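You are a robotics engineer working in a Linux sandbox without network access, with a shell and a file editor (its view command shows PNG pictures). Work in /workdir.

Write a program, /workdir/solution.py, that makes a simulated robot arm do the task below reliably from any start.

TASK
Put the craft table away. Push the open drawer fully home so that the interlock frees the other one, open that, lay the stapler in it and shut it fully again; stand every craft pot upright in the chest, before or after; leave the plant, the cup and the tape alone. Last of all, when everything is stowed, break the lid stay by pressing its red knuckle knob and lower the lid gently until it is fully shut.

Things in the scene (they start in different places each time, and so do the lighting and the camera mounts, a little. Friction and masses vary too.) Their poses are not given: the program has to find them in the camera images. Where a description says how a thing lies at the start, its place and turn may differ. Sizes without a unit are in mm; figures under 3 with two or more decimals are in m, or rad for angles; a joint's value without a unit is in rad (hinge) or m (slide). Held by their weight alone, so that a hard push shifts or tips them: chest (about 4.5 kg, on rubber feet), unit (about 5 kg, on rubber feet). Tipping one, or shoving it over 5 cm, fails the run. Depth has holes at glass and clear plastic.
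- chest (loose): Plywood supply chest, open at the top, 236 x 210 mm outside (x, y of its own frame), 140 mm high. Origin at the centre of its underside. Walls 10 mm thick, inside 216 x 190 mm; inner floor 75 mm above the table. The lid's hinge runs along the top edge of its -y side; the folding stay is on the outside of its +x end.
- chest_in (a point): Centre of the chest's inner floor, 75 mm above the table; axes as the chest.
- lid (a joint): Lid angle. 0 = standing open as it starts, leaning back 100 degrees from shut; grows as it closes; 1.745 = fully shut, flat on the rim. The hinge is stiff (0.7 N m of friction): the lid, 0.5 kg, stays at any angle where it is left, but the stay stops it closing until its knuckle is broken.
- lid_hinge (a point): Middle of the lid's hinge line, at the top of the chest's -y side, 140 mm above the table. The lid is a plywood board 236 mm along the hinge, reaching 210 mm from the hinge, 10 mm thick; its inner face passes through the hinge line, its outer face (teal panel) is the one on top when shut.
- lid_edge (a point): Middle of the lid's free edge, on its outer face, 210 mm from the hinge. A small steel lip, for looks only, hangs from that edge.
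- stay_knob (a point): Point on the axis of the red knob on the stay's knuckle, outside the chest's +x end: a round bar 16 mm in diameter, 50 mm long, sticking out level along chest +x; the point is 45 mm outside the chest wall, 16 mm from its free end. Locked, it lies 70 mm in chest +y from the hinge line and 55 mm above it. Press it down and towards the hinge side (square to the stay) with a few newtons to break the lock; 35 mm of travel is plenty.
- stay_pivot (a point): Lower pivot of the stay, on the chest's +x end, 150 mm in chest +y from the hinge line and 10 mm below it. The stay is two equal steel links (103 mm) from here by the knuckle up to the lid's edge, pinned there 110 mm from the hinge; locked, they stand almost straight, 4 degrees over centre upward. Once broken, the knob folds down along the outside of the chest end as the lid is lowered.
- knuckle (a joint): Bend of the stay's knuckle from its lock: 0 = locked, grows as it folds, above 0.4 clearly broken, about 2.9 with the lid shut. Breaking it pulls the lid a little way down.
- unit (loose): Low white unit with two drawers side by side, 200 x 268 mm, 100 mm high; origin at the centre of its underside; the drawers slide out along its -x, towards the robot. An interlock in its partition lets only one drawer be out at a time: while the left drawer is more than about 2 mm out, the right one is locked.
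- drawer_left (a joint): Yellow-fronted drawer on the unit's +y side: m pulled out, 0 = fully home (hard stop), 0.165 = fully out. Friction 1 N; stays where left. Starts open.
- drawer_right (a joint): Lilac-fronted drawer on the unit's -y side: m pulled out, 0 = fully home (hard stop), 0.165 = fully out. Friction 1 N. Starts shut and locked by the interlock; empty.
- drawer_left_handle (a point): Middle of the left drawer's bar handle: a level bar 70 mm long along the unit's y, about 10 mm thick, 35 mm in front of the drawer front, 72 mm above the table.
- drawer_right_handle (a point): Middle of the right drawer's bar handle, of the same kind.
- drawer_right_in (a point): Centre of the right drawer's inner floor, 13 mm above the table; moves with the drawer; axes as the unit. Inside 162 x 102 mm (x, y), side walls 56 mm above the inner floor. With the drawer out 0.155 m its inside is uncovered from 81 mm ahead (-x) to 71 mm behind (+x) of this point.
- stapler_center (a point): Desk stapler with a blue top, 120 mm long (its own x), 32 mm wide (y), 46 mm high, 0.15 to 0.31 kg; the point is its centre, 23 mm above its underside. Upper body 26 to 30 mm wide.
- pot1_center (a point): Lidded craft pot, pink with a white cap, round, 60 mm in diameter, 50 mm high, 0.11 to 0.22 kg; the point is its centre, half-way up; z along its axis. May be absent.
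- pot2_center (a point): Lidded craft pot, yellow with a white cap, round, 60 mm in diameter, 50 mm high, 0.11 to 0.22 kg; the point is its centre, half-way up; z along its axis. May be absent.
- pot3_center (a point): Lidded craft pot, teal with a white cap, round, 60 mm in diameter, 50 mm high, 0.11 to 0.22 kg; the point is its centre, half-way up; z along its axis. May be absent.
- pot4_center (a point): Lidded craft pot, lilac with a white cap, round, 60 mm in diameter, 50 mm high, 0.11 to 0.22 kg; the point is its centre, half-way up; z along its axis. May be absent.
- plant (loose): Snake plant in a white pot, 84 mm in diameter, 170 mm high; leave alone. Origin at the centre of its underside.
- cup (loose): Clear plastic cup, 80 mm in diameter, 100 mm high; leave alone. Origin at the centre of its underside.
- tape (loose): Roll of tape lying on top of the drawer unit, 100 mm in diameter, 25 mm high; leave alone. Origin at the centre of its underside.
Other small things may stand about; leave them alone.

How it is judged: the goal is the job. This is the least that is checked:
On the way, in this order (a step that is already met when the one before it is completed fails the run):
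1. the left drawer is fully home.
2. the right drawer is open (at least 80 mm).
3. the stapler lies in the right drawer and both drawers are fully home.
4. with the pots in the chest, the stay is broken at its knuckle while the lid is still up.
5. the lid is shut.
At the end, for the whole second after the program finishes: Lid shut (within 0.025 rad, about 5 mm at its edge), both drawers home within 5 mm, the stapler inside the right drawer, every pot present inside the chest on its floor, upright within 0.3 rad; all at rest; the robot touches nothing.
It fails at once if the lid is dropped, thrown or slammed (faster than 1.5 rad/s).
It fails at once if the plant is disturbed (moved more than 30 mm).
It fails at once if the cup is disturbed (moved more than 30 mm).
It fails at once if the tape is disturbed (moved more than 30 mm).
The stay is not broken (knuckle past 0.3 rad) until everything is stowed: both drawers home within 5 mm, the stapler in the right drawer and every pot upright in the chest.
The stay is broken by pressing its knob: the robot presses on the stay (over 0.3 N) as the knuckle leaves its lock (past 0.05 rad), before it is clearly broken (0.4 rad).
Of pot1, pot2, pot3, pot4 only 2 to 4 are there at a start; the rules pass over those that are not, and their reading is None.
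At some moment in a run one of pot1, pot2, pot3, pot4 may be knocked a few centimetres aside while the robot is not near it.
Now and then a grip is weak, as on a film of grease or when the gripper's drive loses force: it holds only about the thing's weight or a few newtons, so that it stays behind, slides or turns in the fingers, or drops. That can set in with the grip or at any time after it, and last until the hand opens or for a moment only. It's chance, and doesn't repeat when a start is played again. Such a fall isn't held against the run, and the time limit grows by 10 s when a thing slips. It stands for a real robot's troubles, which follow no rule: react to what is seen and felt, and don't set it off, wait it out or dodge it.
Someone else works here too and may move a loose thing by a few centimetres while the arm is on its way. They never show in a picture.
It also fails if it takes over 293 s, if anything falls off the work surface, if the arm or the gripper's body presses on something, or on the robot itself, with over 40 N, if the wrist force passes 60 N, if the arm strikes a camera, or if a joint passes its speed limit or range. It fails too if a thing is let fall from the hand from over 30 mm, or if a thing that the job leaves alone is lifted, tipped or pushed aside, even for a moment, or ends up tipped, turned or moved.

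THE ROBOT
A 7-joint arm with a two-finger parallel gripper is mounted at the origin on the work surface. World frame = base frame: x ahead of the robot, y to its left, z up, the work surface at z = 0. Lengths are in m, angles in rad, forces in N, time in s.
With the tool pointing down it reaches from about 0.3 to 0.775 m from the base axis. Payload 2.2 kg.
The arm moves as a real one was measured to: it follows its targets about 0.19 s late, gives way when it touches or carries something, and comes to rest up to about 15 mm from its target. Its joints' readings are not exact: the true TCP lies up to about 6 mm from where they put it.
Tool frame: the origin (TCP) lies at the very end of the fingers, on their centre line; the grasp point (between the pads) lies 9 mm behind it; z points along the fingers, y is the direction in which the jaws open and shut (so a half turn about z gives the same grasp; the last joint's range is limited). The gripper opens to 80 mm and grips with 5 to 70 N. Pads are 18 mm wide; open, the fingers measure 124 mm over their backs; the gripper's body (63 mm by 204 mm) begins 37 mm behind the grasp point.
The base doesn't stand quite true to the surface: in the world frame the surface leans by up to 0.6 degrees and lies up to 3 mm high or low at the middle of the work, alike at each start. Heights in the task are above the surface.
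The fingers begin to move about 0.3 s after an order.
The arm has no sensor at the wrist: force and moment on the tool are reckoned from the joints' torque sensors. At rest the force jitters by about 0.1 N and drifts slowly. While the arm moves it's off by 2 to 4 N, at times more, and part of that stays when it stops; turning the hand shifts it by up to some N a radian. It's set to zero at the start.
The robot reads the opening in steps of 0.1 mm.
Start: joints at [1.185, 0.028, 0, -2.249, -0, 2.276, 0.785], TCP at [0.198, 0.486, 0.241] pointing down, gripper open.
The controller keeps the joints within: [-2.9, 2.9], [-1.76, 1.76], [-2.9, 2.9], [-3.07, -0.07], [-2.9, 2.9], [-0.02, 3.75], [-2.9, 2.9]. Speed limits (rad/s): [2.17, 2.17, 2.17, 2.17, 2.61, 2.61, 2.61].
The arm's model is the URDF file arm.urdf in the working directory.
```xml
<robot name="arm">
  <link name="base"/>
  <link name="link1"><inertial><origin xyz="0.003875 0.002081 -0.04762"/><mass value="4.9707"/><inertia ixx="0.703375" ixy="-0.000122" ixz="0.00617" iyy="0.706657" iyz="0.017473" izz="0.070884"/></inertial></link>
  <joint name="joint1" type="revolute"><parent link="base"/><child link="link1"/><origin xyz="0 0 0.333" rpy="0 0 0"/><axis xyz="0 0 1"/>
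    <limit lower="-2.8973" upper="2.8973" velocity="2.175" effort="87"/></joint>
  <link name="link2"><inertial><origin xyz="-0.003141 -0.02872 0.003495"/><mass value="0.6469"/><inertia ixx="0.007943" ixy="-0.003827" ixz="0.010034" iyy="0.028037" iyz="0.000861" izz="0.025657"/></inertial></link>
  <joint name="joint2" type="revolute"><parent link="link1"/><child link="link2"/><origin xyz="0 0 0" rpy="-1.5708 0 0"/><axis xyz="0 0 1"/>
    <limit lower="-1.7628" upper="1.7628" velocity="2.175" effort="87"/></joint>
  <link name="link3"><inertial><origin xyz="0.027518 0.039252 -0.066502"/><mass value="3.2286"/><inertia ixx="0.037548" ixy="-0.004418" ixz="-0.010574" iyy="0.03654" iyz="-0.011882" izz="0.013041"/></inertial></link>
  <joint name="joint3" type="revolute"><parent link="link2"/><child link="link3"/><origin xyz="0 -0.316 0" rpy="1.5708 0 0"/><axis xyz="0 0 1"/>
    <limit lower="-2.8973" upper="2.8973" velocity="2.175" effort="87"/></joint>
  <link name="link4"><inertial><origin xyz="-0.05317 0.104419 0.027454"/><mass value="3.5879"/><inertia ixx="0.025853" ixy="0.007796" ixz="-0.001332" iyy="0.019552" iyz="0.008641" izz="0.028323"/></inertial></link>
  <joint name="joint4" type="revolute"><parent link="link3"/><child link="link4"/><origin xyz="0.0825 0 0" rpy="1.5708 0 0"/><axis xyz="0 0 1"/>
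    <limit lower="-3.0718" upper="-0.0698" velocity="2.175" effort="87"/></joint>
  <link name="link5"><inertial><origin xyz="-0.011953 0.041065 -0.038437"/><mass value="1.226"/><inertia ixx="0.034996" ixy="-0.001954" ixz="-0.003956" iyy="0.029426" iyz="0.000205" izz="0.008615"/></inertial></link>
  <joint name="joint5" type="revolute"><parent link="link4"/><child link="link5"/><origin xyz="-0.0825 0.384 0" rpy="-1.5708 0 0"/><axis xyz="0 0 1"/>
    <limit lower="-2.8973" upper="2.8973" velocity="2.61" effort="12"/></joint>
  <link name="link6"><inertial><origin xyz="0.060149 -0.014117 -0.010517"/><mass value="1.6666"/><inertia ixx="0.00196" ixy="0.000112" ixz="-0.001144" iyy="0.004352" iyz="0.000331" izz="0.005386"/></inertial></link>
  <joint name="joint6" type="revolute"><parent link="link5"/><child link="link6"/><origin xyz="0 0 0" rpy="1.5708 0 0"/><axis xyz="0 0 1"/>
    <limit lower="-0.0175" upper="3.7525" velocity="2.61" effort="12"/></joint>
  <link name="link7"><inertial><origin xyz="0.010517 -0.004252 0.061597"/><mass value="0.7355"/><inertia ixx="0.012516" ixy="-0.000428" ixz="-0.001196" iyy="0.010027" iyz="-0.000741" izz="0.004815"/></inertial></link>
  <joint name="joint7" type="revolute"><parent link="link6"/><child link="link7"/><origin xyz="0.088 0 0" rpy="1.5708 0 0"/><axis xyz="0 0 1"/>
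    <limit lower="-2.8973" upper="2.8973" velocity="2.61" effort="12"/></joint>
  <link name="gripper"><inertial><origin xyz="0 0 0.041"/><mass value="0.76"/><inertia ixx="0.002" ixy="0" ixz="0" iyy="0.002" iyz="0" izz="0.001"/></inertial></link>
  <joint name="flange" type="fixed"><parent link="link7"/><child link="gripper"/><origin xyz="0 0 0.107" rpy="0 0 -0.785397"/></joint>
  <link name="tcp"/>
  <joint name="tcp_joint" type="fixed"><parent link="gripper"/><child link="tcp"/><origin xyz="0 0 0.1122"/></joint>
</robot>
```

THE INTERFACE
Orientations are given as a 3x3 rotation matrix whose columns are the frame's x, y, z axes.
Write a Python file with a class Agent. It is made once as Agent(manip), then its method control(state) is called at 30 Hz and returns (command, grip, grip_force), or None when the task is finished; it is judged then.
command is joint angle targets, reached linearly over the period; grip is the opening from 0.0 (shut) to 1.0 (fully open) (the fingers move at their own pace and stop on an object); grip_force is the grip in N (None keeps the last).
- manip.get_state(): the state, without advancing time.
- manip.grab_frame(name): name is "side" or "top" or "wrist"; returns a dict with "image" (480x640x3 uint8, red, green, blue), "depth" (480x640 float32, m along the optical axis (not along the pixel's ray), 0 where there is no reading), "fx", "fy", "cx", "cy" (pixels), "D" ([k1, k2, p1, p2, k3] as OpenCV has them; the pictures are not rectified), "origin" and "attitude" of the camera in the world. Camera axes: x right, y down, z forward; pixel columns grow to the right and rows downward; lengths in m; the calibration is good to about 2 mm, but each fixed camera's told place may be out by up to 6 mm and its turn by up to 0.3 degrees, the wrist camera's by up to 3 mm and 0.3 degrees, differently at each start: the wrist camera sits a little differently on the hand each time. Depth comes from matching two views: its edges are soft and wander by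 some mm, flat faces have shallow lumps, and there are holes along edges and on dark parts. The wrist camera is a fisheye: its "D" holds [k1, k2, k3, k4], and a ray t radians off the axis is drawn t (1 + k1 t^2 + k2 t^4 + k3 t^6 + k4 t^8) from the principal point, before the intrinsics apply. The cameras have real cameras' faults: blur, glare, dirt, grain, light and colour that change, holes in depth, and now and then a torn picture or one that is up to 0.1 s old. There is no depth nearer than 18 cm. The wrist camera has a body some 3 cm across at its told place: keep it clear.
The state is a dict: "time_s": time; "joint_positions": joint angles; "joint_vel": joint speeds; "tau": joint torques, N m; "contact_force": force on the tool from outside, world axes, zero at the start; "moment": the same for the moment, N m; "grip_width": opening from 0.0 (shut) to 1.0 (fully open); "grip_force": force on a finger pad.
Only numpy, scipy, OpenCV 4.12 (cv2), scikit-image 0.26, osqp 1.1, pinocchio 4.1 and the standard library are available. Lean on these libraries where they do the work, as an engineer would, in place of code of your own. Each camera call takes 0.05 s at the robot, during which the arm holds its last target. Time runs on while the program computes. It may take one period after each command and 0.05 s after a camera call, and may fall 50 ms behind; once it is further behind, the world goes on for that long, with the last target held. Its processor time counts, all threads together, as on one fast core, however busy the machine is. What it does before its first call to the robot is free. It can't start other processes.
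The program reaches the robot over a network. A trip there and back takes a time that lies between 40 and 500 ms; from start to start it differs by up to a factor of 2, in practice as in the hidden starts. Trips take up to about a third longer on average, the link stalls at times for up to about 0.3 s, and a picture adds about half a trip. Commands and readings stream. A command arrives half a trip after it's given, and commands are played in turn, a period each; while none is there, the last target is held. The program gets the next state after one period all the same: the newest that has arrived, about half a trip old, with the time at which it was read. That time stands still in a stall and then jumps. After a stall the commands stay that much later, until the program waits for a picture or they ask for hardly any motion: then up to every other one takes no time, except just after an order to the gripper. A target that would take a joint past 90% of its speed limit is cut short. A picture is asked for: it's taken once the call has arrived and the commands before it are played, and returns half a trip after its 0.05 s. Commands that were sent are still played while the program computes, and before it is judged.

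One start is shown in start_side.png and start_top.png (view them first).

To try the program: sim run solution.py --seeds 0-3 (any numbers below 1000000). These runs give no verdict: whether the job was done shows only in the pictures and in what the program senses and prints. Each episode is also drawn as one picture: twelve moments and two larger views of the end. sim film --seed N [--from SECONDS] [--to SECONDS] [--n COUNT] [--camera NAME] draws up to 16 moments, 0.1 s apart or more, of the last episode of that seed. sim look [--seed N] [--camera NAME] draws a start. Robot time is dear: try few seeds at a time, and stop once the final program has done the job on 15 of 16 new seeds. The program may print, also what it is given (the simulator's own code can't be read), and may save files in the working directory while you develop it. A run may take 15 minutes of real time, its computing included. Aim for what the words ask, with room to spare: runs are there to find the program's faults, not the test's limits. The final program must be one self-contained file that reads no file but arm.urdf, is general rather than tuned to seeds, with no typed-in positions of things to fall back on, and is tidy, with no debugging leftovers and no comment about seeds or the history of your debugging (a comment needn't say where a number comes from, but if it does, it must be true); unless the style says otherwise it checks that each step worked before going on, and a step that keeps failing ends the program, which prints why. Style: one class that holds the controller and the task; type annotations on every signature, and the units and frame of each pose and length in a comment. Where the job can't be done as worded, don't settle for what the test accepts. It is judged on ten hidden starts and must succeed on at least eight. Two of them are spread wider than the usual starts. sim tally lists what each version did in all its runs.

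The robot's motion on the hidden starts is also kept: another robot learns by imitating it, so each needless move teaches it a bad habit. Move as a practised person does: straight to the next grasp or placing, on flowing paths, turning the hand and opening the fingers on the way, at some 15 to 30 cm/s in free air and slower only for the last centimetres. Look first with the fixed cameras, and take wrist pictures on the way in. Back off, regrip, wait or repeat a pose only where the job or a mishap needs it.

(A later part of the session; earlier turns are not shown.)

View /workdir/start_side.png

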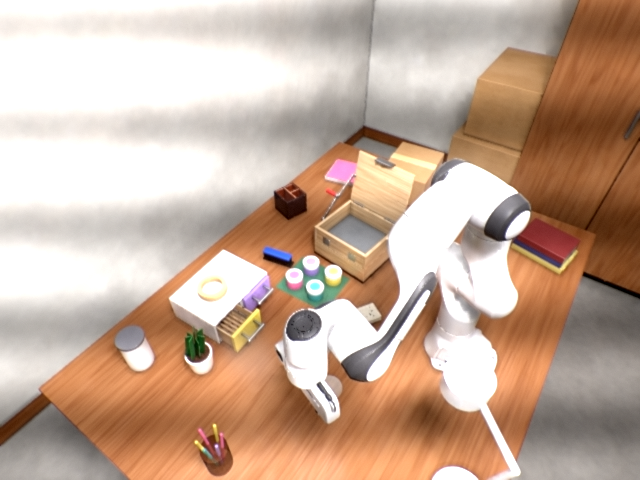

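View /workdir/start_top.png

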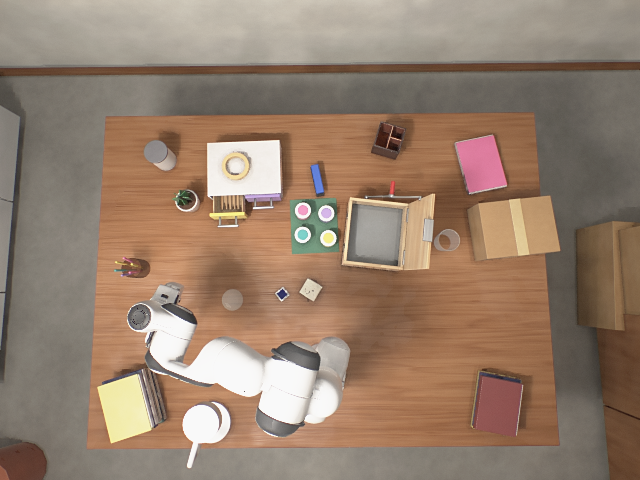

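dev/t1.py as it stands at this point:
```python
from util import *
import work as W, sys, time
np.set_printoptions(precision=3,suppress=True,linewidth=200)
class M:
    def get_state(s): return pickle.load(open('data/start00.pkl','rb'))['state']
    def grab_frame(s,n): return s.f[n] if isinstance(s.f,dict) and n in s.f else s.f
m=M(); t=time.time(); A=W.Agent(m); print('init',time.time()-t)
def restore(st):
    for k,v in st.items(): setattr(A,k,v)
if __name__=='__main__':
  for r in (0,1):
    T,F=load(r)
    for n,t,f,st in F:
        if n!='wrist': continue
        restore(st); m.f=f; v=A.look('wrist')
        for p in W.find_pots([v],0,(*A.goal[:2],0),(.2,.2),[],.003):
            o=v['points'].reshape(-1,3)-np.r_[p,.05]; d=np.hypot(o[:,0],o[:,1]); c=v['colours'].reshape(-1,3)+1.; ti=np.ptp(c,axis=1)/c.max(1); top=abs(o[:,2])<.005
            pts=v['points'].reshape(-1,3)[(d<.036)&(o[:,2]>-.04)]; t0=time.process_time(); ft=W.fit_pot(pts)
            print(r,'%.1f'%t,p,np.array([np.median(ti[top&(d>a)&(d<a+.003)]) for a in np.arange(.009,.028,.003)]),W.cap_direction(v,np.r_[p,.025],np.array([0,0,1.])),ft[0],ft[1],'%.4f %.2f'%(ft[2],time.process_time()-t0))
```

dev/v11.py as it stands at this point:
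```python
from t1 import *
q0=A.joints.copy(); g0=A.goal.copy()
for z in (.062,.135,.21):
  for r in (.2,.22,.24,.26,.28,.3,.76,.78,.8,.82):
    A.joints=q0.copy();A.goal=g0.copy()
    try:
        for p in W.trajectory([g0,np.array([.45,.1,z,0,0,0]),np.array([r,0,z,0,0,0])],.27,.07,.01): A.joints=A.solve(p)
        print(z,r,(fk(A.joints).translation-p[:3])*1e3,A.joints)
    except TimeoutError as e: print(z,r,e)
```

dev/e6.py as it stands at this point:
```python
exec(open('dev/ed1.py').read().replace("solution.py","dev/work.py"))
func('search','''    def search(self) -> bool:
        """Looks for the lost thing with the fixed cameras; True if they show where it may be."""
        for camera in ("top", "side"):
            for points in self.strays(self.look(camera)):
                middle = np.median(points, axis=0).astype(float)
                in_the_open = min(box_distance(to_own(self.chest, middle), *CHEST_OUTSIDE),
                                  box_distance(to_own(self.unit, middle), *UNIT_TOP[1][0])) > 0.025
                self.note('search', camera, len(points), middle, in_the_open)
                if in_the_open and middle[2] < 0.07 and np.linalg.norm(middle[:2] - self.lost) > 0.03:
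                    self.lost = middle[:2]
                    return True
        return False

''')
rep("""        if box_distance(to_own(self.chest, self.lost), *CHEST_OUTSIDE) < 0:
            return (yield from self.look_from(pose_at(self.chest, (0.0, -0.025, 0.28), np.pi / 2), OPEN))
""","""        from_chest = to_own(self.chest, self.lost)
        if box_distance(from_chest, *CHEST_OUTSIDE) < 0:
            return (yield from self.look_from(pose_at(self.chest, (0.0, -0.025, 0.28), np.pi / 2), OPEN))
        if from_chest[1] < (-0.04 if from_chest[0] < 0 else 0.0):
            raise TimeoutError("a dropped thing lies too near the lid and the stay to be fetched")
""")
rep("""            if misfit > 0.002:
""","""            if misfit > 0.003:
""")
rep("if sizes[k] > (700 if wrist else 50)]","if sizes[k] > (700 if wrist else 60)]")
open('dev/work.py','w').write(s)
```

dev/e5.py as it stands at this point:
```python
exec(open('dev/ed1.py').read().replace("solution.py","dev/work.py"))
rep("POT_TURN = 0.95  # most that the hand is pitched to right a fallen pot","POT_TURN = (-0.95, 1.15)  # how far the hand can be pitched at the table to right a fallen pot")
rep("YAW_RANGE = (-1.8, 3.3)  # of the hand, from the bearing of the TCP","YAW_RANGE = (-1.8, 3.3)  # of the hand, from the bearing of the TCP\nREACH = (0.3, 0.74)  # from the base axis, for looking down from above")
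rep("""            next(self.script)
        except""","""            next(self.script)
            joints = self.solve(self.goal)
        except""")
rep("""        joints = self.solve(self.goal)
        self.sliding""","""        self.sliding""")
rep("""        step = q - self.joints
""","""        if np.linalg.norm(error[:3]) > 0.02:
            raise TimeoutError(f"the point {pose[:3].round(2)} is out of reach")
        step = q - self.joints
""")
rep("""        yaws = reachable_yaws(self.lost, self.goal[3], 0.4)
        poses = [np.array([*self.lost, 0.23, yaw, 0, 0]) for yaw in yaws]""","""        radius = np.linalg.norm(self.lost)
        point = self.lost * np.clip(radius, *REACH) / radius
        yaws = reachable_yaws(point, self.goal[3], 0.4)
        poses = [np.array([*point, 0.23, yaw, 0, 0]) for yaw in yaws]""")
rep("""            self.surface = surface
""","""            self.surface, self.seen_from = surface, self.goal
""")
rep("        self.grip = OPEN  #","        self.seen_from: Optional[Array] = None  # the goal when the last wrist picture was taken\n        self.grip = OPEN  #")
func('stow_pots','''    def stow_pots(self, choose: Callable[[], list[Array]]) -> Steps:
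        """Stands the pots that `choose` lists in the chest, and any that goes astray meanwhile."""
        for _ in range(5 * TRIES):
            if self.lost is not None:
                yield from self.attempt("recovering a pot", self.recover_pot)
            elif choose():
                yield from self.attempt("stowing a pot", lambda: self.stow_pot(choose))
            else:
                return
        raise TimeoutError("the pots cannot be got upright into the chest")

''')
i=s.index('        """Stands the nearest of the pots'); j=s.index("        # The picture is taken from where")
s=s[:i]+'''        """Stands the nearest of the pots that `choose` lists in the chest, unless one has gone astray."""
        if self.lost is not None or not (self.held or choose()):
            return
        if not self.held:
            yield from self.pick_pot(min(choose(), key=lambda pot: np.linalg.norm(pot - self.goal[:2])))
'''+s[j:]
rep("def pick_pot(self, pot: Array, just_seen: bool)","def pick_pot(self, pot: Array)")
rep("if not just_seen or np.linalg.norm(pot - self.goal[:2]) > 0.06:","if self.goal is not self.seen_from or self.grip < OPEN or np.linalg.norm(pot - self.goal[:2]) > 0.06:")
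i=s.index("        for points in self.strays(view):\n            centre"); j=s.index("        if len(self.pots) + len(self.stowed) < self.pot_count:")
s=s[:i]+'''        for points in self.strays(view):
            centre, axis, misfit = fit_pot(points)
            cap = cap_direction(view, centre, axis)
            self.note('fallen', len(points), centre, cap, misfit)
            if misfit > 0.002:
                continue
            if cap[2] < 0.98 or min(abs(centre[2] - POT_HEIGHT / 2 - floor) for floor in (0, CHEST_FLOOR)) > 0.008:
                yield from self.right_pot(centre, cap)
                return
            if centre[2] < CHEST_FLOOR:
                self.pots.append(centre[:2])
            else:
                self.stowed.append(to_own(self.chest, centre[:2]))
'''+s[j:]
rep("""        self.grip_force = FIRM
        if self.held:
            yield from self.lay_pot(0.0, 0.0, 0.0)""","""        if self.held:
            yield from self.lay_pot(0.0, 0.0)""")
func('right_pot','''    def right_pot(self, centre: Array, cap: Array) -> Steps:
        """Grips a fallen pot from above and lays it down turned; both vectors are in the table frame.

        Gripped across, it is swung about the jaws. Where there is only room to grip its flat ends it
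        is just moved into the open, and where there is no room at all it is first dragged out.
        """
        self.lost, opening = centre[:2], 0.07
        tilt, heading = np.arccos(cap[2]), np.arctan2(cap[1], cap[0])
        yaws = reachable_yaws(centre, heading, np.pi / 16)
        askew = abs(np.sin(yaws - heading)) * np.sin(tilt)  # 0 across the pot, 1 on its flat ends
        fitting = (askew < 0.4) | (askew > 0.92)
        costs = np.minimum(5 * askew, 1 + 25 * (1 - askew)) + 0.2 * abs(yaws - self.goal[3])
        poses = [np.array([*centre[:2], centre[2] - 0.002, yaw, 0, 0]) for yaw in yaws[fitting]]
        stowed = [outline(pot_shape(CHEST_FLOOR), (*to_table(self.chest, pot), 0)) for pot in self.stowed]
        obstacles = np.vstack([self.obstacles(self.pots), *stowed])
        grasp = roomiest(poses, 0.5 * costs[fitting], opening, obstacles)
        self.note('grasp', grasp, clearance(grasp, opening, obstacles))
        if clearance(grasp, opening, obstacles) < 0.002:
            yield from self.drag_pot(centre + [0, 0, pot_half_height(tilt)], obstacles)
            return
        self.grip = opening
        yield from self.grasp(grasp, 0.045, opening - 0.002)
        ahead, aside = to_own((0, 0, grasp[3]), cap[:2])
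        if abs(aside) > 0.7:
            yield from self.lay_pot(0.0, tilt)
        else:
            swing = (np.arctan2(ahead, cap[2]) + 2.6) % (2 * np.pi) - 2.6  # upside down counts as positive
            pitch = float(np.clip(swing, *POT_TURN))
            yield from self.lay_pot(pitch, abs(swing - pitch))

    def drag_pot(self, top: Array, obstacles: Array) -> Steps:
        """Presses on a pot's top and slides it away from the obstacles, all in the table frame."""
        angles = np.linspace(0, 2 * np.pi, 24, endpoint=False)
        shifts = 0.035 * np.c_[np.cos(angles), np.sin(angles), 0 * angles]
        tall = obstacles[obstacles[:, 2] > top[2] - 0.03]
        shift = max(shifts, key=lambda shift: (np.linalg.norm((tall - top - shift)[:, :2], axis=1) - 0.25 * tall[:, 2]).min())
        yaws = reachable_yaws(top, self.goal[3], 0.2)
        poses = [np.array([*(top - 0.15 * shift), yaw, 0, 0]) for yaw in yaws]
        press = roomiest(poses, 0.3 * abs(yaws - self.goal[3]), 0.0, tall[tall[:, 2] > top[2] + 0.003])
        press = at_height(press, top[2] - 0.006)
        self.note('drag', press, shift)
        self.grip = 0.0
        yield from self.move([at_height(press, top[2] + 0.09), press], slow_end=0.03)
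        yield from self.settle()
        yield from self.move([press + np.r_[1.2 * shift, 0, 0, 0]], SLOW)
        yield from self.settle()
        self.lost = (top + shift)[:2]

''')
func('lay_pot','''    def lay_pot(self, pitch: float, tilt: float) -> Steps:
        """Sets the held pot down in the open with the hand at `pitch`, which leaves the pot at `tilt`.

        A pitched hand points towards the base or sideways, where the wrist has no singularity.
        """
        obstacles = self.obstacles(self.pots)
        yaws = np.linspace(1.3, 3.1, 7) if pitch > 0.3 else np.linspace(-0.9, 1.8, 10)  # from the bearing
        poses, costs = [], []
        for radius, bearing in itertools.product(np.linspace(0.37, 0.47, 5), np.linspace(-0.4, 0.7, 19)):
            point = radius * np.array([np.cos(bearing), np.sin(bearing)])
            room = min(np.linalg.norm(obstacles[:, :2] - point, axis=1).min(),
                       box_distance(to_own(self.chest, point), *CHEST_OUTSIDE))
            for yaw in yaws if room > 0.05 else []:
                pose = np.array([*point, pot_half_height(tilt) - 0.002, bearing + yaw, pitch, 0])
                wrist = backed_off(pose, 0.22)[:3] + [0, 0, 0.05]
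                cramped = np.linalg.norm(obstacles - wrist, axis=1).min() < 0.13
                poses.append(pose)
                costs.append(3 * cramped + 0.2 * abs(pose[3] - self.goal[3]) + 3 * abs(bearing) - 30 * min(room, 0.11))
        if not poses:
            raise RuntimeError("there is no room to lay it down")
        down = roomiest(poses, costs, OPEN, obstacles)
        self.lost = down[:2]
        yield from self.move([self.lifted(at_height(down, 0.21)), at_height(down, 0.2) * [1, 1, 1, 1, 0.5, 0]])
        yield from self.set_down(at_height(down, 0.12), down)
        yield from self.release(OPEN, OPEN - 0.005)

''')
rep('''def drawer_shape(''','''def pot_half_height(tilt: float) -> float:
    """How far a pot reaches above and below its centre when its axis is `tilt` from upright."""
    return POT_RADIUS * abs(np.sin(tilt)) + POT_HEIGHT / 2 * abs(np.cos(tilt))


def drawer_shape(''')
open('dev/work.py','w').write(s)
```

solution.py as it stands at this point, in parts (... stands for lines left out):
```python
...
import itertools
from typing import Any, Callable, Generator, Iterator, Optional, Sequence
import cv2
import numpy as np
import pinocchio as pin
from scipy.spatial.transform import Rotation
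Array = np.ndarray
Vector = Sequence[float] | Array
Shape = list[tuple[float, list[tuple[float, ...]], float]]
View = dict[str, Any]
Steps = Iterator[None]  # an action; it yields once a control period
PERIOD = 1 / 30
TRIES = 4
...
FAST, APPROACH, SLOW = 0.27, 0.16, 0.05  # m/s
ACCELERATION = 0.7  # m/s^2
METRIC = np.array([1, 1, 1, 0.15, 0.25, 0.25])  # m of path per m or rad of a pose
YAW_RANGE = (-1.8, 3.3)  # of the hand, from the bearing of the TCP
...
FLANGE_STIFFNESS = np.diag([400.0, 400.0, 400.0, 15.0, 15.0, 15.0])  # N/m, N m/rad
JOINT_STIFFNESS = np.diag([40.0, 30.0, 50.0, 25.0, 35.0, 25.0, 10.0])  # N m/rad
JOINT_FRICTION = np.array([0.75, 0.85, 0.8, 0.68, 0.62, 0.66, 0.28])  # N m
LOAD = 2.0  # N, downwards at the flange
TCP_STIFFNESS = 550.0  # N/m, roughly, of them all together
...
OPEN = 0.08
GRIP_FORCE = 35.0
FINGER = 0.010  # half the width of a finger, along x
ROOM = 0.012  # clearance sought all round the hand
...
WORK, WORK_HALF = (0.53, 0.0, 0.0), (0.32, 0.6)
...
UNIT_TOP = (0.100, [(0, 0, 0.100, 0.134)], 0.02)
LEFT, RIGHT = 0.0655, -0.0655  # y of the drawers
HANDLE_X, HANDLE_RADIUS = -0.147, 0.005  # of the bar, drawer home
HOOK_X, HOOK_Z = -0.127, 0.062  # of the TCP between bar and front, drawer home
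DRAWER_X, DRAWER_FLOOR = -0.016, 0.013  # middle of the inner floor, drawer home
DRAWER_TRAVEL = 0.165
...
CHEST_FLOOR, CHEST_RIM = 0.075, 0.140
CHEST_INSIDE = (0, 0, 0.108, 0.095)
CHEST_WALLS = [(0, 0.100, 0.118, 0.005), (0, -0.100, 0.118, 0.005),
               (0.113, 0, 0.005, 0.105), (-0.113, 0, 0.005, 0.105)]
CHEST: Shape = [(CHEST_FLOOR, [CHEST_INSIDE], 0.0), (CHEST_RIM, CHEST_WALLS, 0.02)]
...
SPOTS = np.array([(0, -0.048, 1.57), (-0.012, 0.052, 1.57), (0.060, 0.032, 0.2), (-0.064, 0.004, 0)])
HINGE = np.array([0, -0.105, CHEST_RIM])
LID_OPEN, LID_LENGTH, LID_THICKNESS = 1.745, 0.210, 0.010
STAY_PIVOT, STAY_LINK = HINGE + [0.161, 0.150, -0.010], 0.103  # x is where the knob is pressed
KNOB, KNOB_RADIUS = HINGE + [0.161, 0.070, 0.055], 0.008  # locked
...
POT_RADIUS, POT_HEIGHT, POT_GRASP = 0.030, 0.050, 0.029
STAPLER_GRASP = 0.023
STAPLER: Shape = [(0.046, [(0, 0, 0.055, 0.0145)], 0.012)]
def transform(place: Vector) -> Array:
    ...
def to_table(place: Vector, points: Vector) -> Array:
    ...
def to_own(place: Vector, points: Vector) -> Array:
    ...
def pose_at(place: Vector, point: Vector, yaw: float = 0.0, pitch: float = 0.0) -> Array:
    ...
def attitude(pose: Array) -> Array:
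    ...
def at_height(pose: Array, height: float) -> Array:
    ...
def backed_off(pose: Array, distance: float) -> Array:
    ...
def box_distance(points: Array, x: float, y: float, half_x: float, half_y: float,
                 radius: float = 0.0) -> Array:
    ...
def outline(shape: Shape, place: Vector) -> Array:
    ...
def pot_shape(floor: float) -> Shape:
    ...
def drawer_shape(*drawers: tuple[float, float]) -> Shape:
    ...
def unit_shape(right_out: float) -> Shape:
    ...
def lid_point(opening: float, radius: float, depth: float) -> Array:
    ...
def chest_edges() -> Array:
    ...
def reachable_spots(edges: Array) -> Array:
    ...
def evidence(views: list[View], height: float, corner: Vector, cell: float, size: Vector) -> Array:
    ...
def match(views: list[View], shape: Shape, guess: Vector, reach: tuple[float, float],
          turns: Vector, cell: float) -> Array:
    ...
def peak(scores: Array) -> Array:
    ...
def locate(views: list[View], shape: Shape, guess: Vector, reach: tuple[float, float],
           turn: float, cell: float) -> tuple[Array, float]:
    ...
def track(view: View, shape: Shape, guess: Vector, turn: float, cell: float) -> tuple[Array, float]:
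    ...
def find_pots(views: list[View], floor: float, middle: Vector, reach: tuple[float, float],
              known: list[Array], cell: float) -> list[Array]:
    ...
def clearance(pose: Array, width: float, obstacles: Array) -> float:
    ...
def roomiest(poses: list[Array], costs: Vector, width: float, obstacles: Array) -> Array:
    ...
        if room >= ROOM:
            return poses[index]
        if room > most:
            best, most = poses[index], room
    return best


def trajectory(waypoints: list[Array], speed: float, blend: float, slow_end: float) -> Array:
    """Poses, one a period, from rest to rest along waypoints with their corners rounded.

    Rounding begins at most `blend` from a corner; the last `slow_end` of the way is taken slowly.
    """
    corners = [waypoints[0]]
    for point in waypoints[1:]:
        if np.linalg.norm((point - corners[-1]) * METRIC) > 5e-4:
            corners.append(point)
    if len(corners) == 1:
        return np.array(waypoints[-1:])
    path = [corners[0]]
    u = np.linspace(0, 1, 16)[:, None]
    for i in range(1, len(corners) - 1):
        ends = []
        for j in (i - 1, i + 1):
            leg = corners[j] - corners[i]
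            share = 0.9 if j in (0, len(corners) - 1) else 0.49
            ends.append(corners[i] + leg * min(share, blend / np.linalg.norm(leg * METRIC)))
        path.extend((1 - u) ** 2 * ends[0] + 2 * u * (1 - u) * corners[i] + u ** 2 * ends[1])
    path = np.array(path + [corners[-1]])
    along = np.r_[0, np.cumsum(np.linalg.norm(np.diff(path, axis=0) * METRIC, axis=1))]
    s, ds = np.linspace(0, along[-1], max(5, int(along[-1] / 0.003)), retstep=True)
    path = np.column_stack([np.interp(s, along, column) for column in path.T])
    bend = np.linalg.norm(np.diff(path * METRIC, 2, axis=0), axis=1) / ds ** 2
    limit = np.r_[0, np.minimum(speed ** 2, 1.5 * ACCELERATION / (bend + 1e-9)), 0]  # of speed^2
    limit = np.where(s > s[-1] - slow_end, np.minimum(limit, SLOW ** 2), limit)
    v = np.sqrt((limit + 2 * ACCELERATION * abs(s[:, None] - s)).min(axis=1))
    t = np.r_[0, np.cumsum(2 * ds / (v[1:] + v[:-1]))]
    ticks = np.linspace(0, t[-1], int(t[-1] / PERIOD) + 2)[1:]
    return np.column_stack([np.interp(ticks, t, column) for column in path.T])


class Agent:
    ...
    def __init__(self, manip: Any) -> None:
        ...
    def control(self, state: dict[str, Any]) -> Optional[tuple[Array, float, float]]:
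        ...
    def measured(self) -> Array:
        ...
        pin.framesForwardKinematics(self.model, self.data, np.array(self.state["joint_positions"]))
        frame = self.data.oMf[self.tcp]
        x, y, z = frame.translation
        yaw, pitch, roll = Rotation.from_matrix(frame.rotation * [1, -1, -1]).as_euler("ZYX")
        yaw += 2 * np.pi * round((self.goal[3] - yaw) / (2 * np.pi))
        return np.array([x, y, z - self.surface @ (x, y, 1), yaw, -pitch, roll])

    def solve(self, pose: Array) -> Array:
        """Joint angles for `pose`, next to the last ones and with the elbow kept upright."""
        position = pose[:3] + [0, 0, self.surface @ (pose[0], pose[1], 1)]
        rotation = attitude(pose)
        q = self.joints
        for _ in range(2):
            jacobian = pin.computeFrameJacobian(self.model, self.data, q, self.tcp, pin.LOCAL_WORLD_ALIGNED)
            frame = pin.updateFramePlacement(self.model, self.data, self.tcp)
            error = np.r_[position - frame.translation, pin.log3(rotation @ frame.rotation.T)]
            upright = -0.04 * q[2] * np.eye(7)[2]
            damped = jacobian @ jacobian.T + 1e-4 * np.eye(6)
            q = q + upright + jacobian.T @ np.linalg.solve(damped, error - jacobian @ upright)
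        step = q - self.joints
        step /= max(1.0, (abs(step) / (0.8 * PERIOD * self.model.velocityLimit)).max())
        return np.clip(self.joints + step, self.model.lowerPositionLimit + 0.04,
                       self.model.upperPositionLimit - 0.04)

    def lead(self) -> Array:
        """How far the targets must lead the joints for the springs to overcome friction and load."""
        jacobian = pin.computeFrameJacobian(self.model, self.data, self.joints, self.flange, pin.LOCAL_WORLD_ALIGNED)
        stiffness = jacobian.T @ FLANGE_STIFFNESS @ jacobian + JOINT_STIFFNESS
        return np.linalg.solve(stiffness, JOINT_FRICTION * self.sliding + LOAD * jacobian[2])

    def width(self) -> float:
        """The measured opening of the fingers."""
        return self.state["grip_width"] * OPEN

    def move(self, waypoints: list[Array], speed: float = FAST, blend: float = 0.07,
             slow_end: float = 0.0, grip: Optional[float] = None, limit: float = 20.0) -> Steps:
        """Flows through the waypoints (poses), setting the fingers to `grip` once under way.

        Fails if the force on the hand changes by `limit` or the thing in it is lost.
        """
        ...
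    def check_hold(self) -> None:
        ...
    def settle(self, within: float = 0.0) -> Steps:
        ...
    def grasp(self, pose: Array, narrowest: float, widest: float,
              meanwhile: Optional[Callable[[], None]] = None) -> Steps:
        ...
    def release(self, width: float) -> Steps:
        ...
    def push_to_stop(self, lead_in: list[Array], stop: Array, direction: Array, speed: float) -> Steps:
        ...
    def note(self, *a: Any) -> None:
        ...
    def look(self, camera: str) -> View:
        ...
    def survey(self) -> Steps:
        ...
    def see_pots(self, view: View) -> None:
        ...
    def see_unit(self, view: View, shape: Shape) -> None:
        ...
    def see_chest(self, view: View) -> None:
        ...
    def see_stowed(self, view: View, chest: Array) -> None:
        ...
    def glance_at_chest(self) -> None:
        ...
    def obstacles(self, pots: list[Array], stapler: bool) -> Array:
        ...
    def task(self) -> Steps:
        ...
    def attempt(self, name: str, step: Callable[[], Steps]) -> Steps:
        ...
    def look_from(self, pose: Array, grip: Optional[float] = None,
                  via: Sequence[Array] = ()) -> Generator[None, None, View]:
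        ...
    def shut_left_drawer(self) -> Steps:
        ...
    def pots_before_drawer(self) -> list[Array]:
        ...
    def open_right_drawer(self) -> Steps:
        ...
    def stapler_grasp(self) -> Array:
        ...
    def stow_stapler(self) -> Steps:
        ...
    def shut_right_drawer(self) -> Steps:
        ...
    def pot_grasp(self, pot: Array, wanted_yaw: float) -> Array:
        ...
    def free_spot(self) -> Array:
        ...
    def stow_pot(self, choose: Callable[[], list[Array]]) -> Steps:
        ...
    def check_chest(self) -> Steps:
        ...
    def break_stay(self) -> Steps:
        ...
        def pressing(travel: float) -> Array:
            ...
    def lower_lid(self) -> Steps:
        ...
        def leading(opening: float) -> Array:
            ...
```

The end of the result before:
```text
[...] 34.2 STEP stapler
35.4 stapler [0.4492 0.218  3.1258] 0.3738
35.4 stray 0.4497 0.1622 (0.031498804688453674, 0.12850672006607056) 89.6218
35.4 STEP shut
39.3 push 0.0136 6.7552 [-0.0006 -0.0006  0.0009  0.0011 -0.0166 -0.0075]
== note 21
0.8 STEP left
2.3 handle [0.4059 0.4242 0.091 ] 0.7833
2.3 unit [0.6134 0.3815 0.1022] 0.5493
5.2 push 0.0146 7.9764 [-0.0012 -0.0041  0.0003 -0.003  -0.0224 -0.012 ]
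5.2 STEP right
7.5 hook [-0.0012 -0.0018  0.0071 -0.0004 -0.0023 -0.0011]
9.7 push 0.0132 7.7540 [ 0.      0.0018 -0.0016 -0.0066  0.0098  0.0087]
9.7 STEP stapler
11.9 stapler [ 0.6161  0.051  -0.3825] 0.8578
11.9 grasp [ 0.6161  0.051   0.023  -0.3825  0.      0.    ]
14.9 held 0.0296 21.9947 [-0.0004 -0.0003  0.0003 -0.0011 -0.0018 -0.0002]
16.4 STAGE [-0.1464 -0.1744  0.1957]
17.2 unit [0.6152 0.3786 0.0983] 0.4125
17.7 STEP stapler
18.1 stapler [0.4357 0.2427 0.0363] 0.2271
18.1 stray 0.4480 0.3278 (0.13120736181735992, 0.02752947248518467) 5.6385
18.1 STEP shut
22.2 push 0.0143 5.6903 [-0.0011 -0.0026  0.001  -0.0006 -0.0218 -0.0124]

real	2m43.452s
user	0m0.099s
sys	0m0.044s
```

```bash
cd /workdir; cat > dev/e7.py <<'E'
exec(open('dev/ed1.py').read().replace("solution.py","dev/work.py"))
func('solve','''    def solve(self, pose: Array) -> Array:
        """Joint angles for `pose`, next to the last ones and with the elbow kept upright.

        Where the elbow can fold or stretch no further, the hand leans so that the TCP stays true.
        """
        position = pose[:3] + [0, 0, self.surface @ (pose[0], pose[1], 1)]
        rotation = attitude(pose)
        q = self.joints
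        for _ in range(2):
            jacobian = pin.computeFrameJacobian(self.model, self.data, q, self.tcp, pin.LOCAL_WORLD_ALIGNED)
            frame = pin.updateFramePlacement(self.model, self.data, self.tcp)
            error = np.r_[position - frame.translation, pin.log3(rotation @ frame.rotation.T)]
            preset = -0.04 * q[2] * np.eye(7)[2]
            step = preset + damped_solve(jacobian, error - jacobian @ preset)
            if not ELBOW_RANGE[0] <= q[3] + step[3] <= ELBOW_RANGE[1]:
                preset[3] = np.clip(q[3] + step[3], *ELBOW_RANGE) - q[3]
                weights = np.repeat([1.0, 0.04], 3)
                others = weights[:, None] * jacobian * (np.arange(7) != 3)
                step = preset + damped_solve(others, weights * (error - jacobian @ preset))
            q = q + step
        if np.linalg.norm(error[:3]) > 0.02:
            raise TimeoutError(f"the point {pose[:3].round(2)} is out of reach")
        step = q - self.joints
        step /= max(1.0, (abs(step) / (0.8 * PERIOD * self.model.velocityLimit)).max())
        return np.clip(self.joints + step, self.model.lowerPositionLimit + 0.04,
                       self.model.upperPositionLimit - 0.04)

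''')
rep('''def trajectory(''','''def damped_solve(matrix: Array, target: Array) -> Array:
    """The short x for which matrix @ x is nearest to `target`, even close to a singularity."""
    return matrix.T @ np.linalg.solve(matrix @ matrix.T + 1e-4 * np.eye(len(target)), target)


def trajectory(''')
rep("REACH = (0.3","ELBOW_RANGE = (-3.01, -0.75)  # of joint 4\nREACH = (0.3")
open('dev/work.py','w').write(s)
E
python3 dev/e7.py; cat > dev/v11.py <<'E'
from t1 import *
q0=A.joints.copy(); g0=A.goal.copy()
for z in (.062,.135):
  for x,y in ((.2,.05),(.22,.08),(.25,.1),(.27,.1),(.28,.12),(.79,0),(.82,0),(.85,0)):
    A.joints=q0.copy();A.goal=g0.copy(); e=0; v=0
    try:
        P=W.trajectory([g0,np.array([.45,.15,z,0,0,0]),np.array([x,y,z,0,0,0])],.27,.07,.01)
        for p in list(P)+[P[-1]]*20:
            q=A.solve(p); v=max(v,(abs(q-A.joints)*30/model.velocityLimit).max()); A.joints=q; e=max(e,np.linalg.norm(fk(q).translation-p[:3]))
        A.state={'joint_positions':A.joints-W.JOINT_ZERO}; A.goal=p; q=A.joints.copy(); mm=A.measured()
        for p in W.trajectory([p,np.array([.5,.15,z,0,0,0])],.27,.07,.01): A.joints=A.solve(p); e=max(e,np.linalg.norm(fk(A.joints).translation-p[:3]))
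        print(z,x,y,'e %.4f v %.2f'%(e,v),mm,q,A.joints[2].round(2))
    except TimeoutError as e: print(z,x,e)
E
python3 dev/v11.py; sed -n 400,600p dev/work.py
```

```text
init 7.640578269958496
0.062 0.2 the point [0.36 0.1  0.06] is out of reach
0.062 0.22 0.08 e 0.0021 v 0.37 [ 0.222  0.081  0.062 -0.017 -0.283 -0.117] [ 0.547 -0.085 -0.211 -3.01  -0.062  2.62   1.183] -0.05
0.062 0.25 0.1 e 0.0012 v 0.32 [ 0.251  0.1    0.062 -0.004 -0.144 -0.06 ] [ 0.423 -0.059 -0.046 -3.01  -0.015  2.795  1.178] -0.02
0.062 0.27 0.1 e 0.0006 v 0.31 [ 0.271  0.1    0.062 -0.001 -0.067 -0.026] [ 0.377 -0.036 -0.024 -3.01  -0.007  2.902  1.145] -0.01
0.062 0.28 0.12 e 0.0000 v 0.28 [ 0.28   0.12   0.062 -0.    -0.     0.   ] [ 0.421 -0.007 -0.016 -3.006 -0.001  2.999  1.191] -0.01
0.062 0.79 0 e 0.0000 v 0.46 [0.79  0.    0.062 0.    0.    0.   ] [ 0.008  1.161 -0.015 -0.884  0.016  2.045  0.78 ] 0.01
0.062 0.82 0 e 0.0179 v 0.54 [ 0.819  0.     0.062  0.     0.101 -0.   ] [ 0.001  1.248 -0.002 -0.75   0.002  2.099  0.785] 0.01
0.062 0.85 0 e 0.0230 v 0.80 [ 0.848  0.     0.062 -0.     0.253  0.   ] [-0.     1.274  0.    -0.75  -0.     2.277  0.785] 0.01
0.135 0.2 0.05 e 0.0719 v 0.80 [ 0.182 -0.011  0.112 -0.084 -0.288 -0.372] [ 1.276 -1.723 -1.55  -3.01  -1.417  0.973  2.015] -1.45
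0.135 0.22 0.08 e 0.0247 v 0.80 [ 0.216  0.059  0.123 -0.016 -0.133 -0.152] [ 1.376 -1.723 -1.51  -3.01  -1.448  1.227  2.055] -1.45
0.135 0.25 0.1 e 0.0011 v 0.80 [ 0.25   0.1    0.135  0.    -0.018 -0.01 ] [ 1.312 -1.022 -1.29  -3.01  -1.202  2.062  1.945] -1.67
0.135 0.27 0.1 e 0.0006 v 0.54 [ 0.27   0.1    0.135 -0.    -0.065 -0.031] [ 0.727 -0.41  -0.471 -3.01  -0.345  2.539  1.376] -0.1
0.135 0.28 0.12 e 0.0001 v 0.29 [ 0.28   0.12   0.135 -0.    -0.014 -0.006] [ 0.415 -0.348 -0.013 -3.01  -0.009  2.646  1.197] -0.02
0.135 0.79 0 e 0.0000 v 0.46 [0.79  0.    0.135 0.    0.    0.   ] [ 0.007  1.046 -0.013 -0.905  0.012  1.951  0.781] 0.02
0.135 0.82 0 e 0.0155 v 0.53 [ 0.819  0.     0.135  0.     0.089 -0.   ] [ 0.001  1.143 -0.002 -0.75   0.002  1.983  0.785] 0.02
0.135 0.85 0 e 0.0239 v 0.80 [0.848 0.    0.135 0.    0.231 0.   ] [-0.     1.168  0.    -0.75  -0.     2.149  0.785] 0.02
    """The controller and the task. A step that goes wrong raises RuntimeError and is tried again."""

    def __init__(self, manip: Any) -> None:
        cv2.setNumThreads(1)
        self.manip = manip
        self.model = pin.buildModelFromUrdf("arm.urdf")
        self.data = self.model.createData()
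        self.tcp, self.flange = self.model.getFrameId("tcp"), self.model.getFrameId("gripper")
        self.lenses: dict[str, tuple[Array, Array, Array]] = {}
        self.chest_edges = chest_edges()
        self.spots = reachable_spots(self.chest_edges)
        self.surface = np.zeros(3)  # its world z is surface . [x, y, 1]

        self.state = manip.get_state()
        self.fresh = True  # whether the state is newer than the one before
        self.joints = self.state["joint_positions"] + JOINT_ZERO  # that the arm is meant to have
        self.sliding = np.zeros(7)  # which way each joint last moved, -1 to 1
        self.goal = np.zeros(6)  # pose the hand is meant to have
        self.goal = self.measured()
        self.seen_from: Optional[Array] = None  # the goal when the last wrist picture was taken
        self.grip = OPEN  # commanded opening
        self.grip_force = FIRM
        self.held = 0.0  # width of the thing in the hand, 0 for none
        self.dropped = False  # whether anything has slipped from the fingers
        self.blocked: Optional[Array] = None  # pose at which it could not be set down
        self.lost: Optional[Array] = None  # [x, y], table frame, near which a thing has gone astray

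        self.unit = self.chest = self.stapler = np.zeros(3)  # places
        self.stapler_top = (STAPLER_HEIGHT, 0.0)  # height of its middle, and its slope along its x
        self.stapler_waits = True  # whether it lies untouched, a thing to keep clear of
        self.lid = LID_OPEN  # from shut
        self.left_out = self.right_out = 0.0  # how far the drawers are out
        self.unit_felt = False  # whether the hand is at the unit and has felt it where it was seen
        self.handle_error = 0.0  # felt less seen x of the handles, unit frame
        self.pots: list[Array] = []  # [x, y], table frame, of those on the table
        self.stowed: list[Array] = []  # [x, y], chest frame, of those in the chest
        self.pot_count = 0
        self.table_checked = False  # whether it has been searched once more for overlooked pots
        self.clutter = np.zeros((0, 3))  # points on all other things, table frame
        self.script = self.task()

    # ---------------------------------------------------------------- control

    def control(self, state: dict[str, Any]) -> Optional[tuple[Array, float, float]]:
        """Advances the task by one period."""
        self.fresh = state["time_s"] > self.state["time_s"]
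        self.state = state
        try:
            next(self.script)
            joints = self.solve(self.goal)
        except StopIteration:
            return None
        except TimeoutError as error:
            print(f"Giving up: {error}")
            return None
        self.sliding = np.clip(self.sliding + (joints - self.joints) / 0.003, -1, 1)
        self.joints = joints
        return joints + self.lead() - JOINT_ZERO, self.grip / OPEN, self.grip_force

    def measured(self) -> Array:
        """The pose that the joint readings give."""
        pin.framesForwardKinematics(self.model, self.data, self.state["joint_positions"] + JOINT_ZERO)
        frame = self.data.oMf[self.tcp]
        x, y, z = frame.translation
        yaw, pitch, roll = Rotation.from_matrix(frame.rotation * [1, -1, -1]).as_euler("ZYX")
        yaw += 2 * np.pi * round((self.goal[3] - yaw) / (2 * np.pi))
        return np.array([x, y, z - self.surface @ (x, y, 1), yaw, -pitch, roll])

    def solve(self, pose: Array) -> Array:
        """Joint angles for `pose`, next to the last ones and with the elbow kept upright.

        Where the elbow can fold or stretch no further, the hand leans so that the TCP stays true.
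        """
        position = pose[:3] + [0, 0, self.surface @ (pose[0], pose[1], 1)]
        rotation = attitude(pose)
        q = self.joints
        for _ in range(2):
            jacobian = pin.computeFrameJacobian(self.model, self.data, q, self.tcp, pin.LOCAL_WORLD_ALIGNED)
            frame = pin.updateFramePlacement(self.model, self.data, self.tcp)
            error = np.r_[position - frame.translation, pin.log3(rotation @ frame.rotation.T)]
            preset = -0.04 * q[2] * np.eye(7)[2]
            step = preset + damped_solve(jacobian, error - jacobian @ preset)
            if not ELBOW_RANGE[0] <= q[3] + step[3] <= ELBOW_RANGE[1]:
                preset[3] = np.clip(q[3] + step[3], *ELBOW_RANGE) - q[3]
                weights = np.repeat([1.0, 0.04], 3)
                others = weights[:, None] * jacobian * (np.arange(7) != 3)
                step = preset + damped_solve(others, weights * (error - jacobian @ preset))
            q = q + step
        if np.linalg.norm(error[:3]) > 0.02:
            raise TimeoutError(f"the point {pose[:3].round(2)} is out of reach")
        step = q - self.joints
        step /= max(1.0, (abs(step) / (0.8 * PERIOD * self.model.velocityLimit)).max())
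        return np.clip(self.joints + step, self.model.lowerPositionLimit + 0.04,
                       self.model.upperPositionLimit - 0.04)

    def lead(self) -> Array:
        """How far the targets must lead the joints for the springs to overcome friction and load."""
        jacobian = pin.computeFrameJacobian(self.model, self.data, self.joints, self.flange, pin.LOCAL_WORLD_ALIGNED)
        stiffness = jacobian.T @ FLANGE_STIFFNESS @ jacobian + JOINT_STIFFNESS
        return np.linalg.solve(stiffness, JOINT_FRICTION * self.sliding + LOAD * jacobian[2])

    def width(self) -> float:
        """The measured opening of the fingers."""
        return self.state["grip_width"] * OPEN

    def move(self, waypoints: list[Array], speed: float = FAST, blend: float = 0.07,
             slow_end: float = 0.0, grip: Optional[float] = None, limit: float = 20.0) -> Steps:
        """Flows through the waypoints (poses), setting the fingers to `grip` once under way.

        Fails if the force on the hand grows by `limit` or the thing in it is lost.
        """
        start, force = self.goal, np.array(self.state["contact_force"])
        pressed = 0
        for pose in trajectory([start] + waypoints, speed, blend, slow_end):
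            self.goal = pose
            if grip is not None and np.linalg.norm(pose[:3] - start[:3]) > 0.04:
                self.grip = grip
            yield
            self.check_hold()
            drift = 4.0 * np.linalg.norm(pose[3:] - start[3:])  # of the reading as the hand turns
            now = np.array(self.state["contact_force"])
            grown = np.linalg.norm(now - force) > limit + drift and np.linalg.norm(now) > np.linalg.norm(force)
            pressed = pressed + self.fresh if grown else 0
            if pressed >= 2:
                self.goal = self.measured()
                raise RuntimeError("the hand met something")
        if grip is not None:
            self.grip = grip

    def check_hold(self) -> None:
        """Fails if the fingers have closed on where the held thing was."""
        if self.held and self.width() < 0.6 * self.held:
            self.held, self.lost, self.dropped = 0.0, self.measured()[:2], True
            raise RuntimeError("it slipped from the fingers")

    def settle(self, within: float = 0.0) -> Steps:
        """Waits until the hand is `within` that distance of its goal, or has stopped short."""
        trail = []
        while np.linalg.norm((self.measured() - self.goal)[:3]) > within:
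            if self.fresh:
                trail.append(self.measured()[:3])
            if len(trail) > 45 or len(trail) > 8 and np.linalg.norm(trail[-1] - trail[-4]) < 8e-4:
                return
            yield
            self.check_hold()

    def grasp(self, pose: Array, narrowest: float, widest: float,
              meanwhile: Optional[Callable[[], None]] = None) -> Steps:
        """Goes in along the fingers to `pose` and grips a thing whose width must lie in that range."""
        yield from self.release(self.grip, self.grip - 0.01)
        yield from self.move([backed_off(pose, 0.08), pose], slow_end=0.012, limit=12.0)
        yield from self.settle(0.012)
        if self.measured()[2] - pose[2] > 0.012:
            raise RuntimeError("a finger landed on something")
        self.grip, self.grip_force = 0.0, FIRM
        yield
        if meanwhile:
            meanwhile()
        widths = []
        while len(widths) < 60:
            yield
            if self.fresh:
                widths.append(self.width())
            if len(widths) > 2 and self.state["grip_force"] > 1 and widths[-3] - widths[-1] < 5e-4:
                break
        if not narrowest < self.width() < widest:
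            yield from self.release(OPEN, min(self.width() + 0.003, OPEN - 0.002))
            raise RuntimeError("the grasp missed")
        self.held, self.blocked = self.width(), None
        self.note('held', self.held, self.state['grip_force'], self.measured() - pose)

    def release(self, width: float, enough: float) -> Steps:
        """Opens the fingers to `width` and waits until they are `enough` apart."""
        self.grip, self.held = width, 0.0
        for _ in range(90):
            if self.width() > enough:
                return
            yield
        raise RuntimeError("the fingers do not open")

    def set_down(self, above: Array, pose: Array) -> Generator[None, None, bool]:
        """Lowers the held thing by way of `above` to `pose` and lets go; True if it sat as expected."""
        self.blocked = pose
        yield from self.move([above, pose], FAST, 0.04, 0.015, limit=12.0)
        yield from self.settle(0.009)
        self.note('down', pose, self.measured() - pose)
        as_expected = self.measured()[2] < pose[2] + 0.012
        if not as_expected:
            self.grip_force = LIGHT
            yield from self.settle(0.009)
            yield from self.settle(0.009)
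            self.grip_force = FIRM
            if self.measured()[2] > pose[2] + 0.025:
                raise RuntimeError("something is in the way below")
        yield from self.release(min(self.width() + 0.011, OPEN), self.width() + 0.003)
        return as_expected

    def push_to_stop(self, lead_in: list[Array], stop: Array, direction: Array) -> Steps:
        """Moves on past the pose `stop` along `direction` (table frame) until it is held back there."""
        force = np.array(self.state["contact_force"])
        for beyond in (0.013, 0.022):
```

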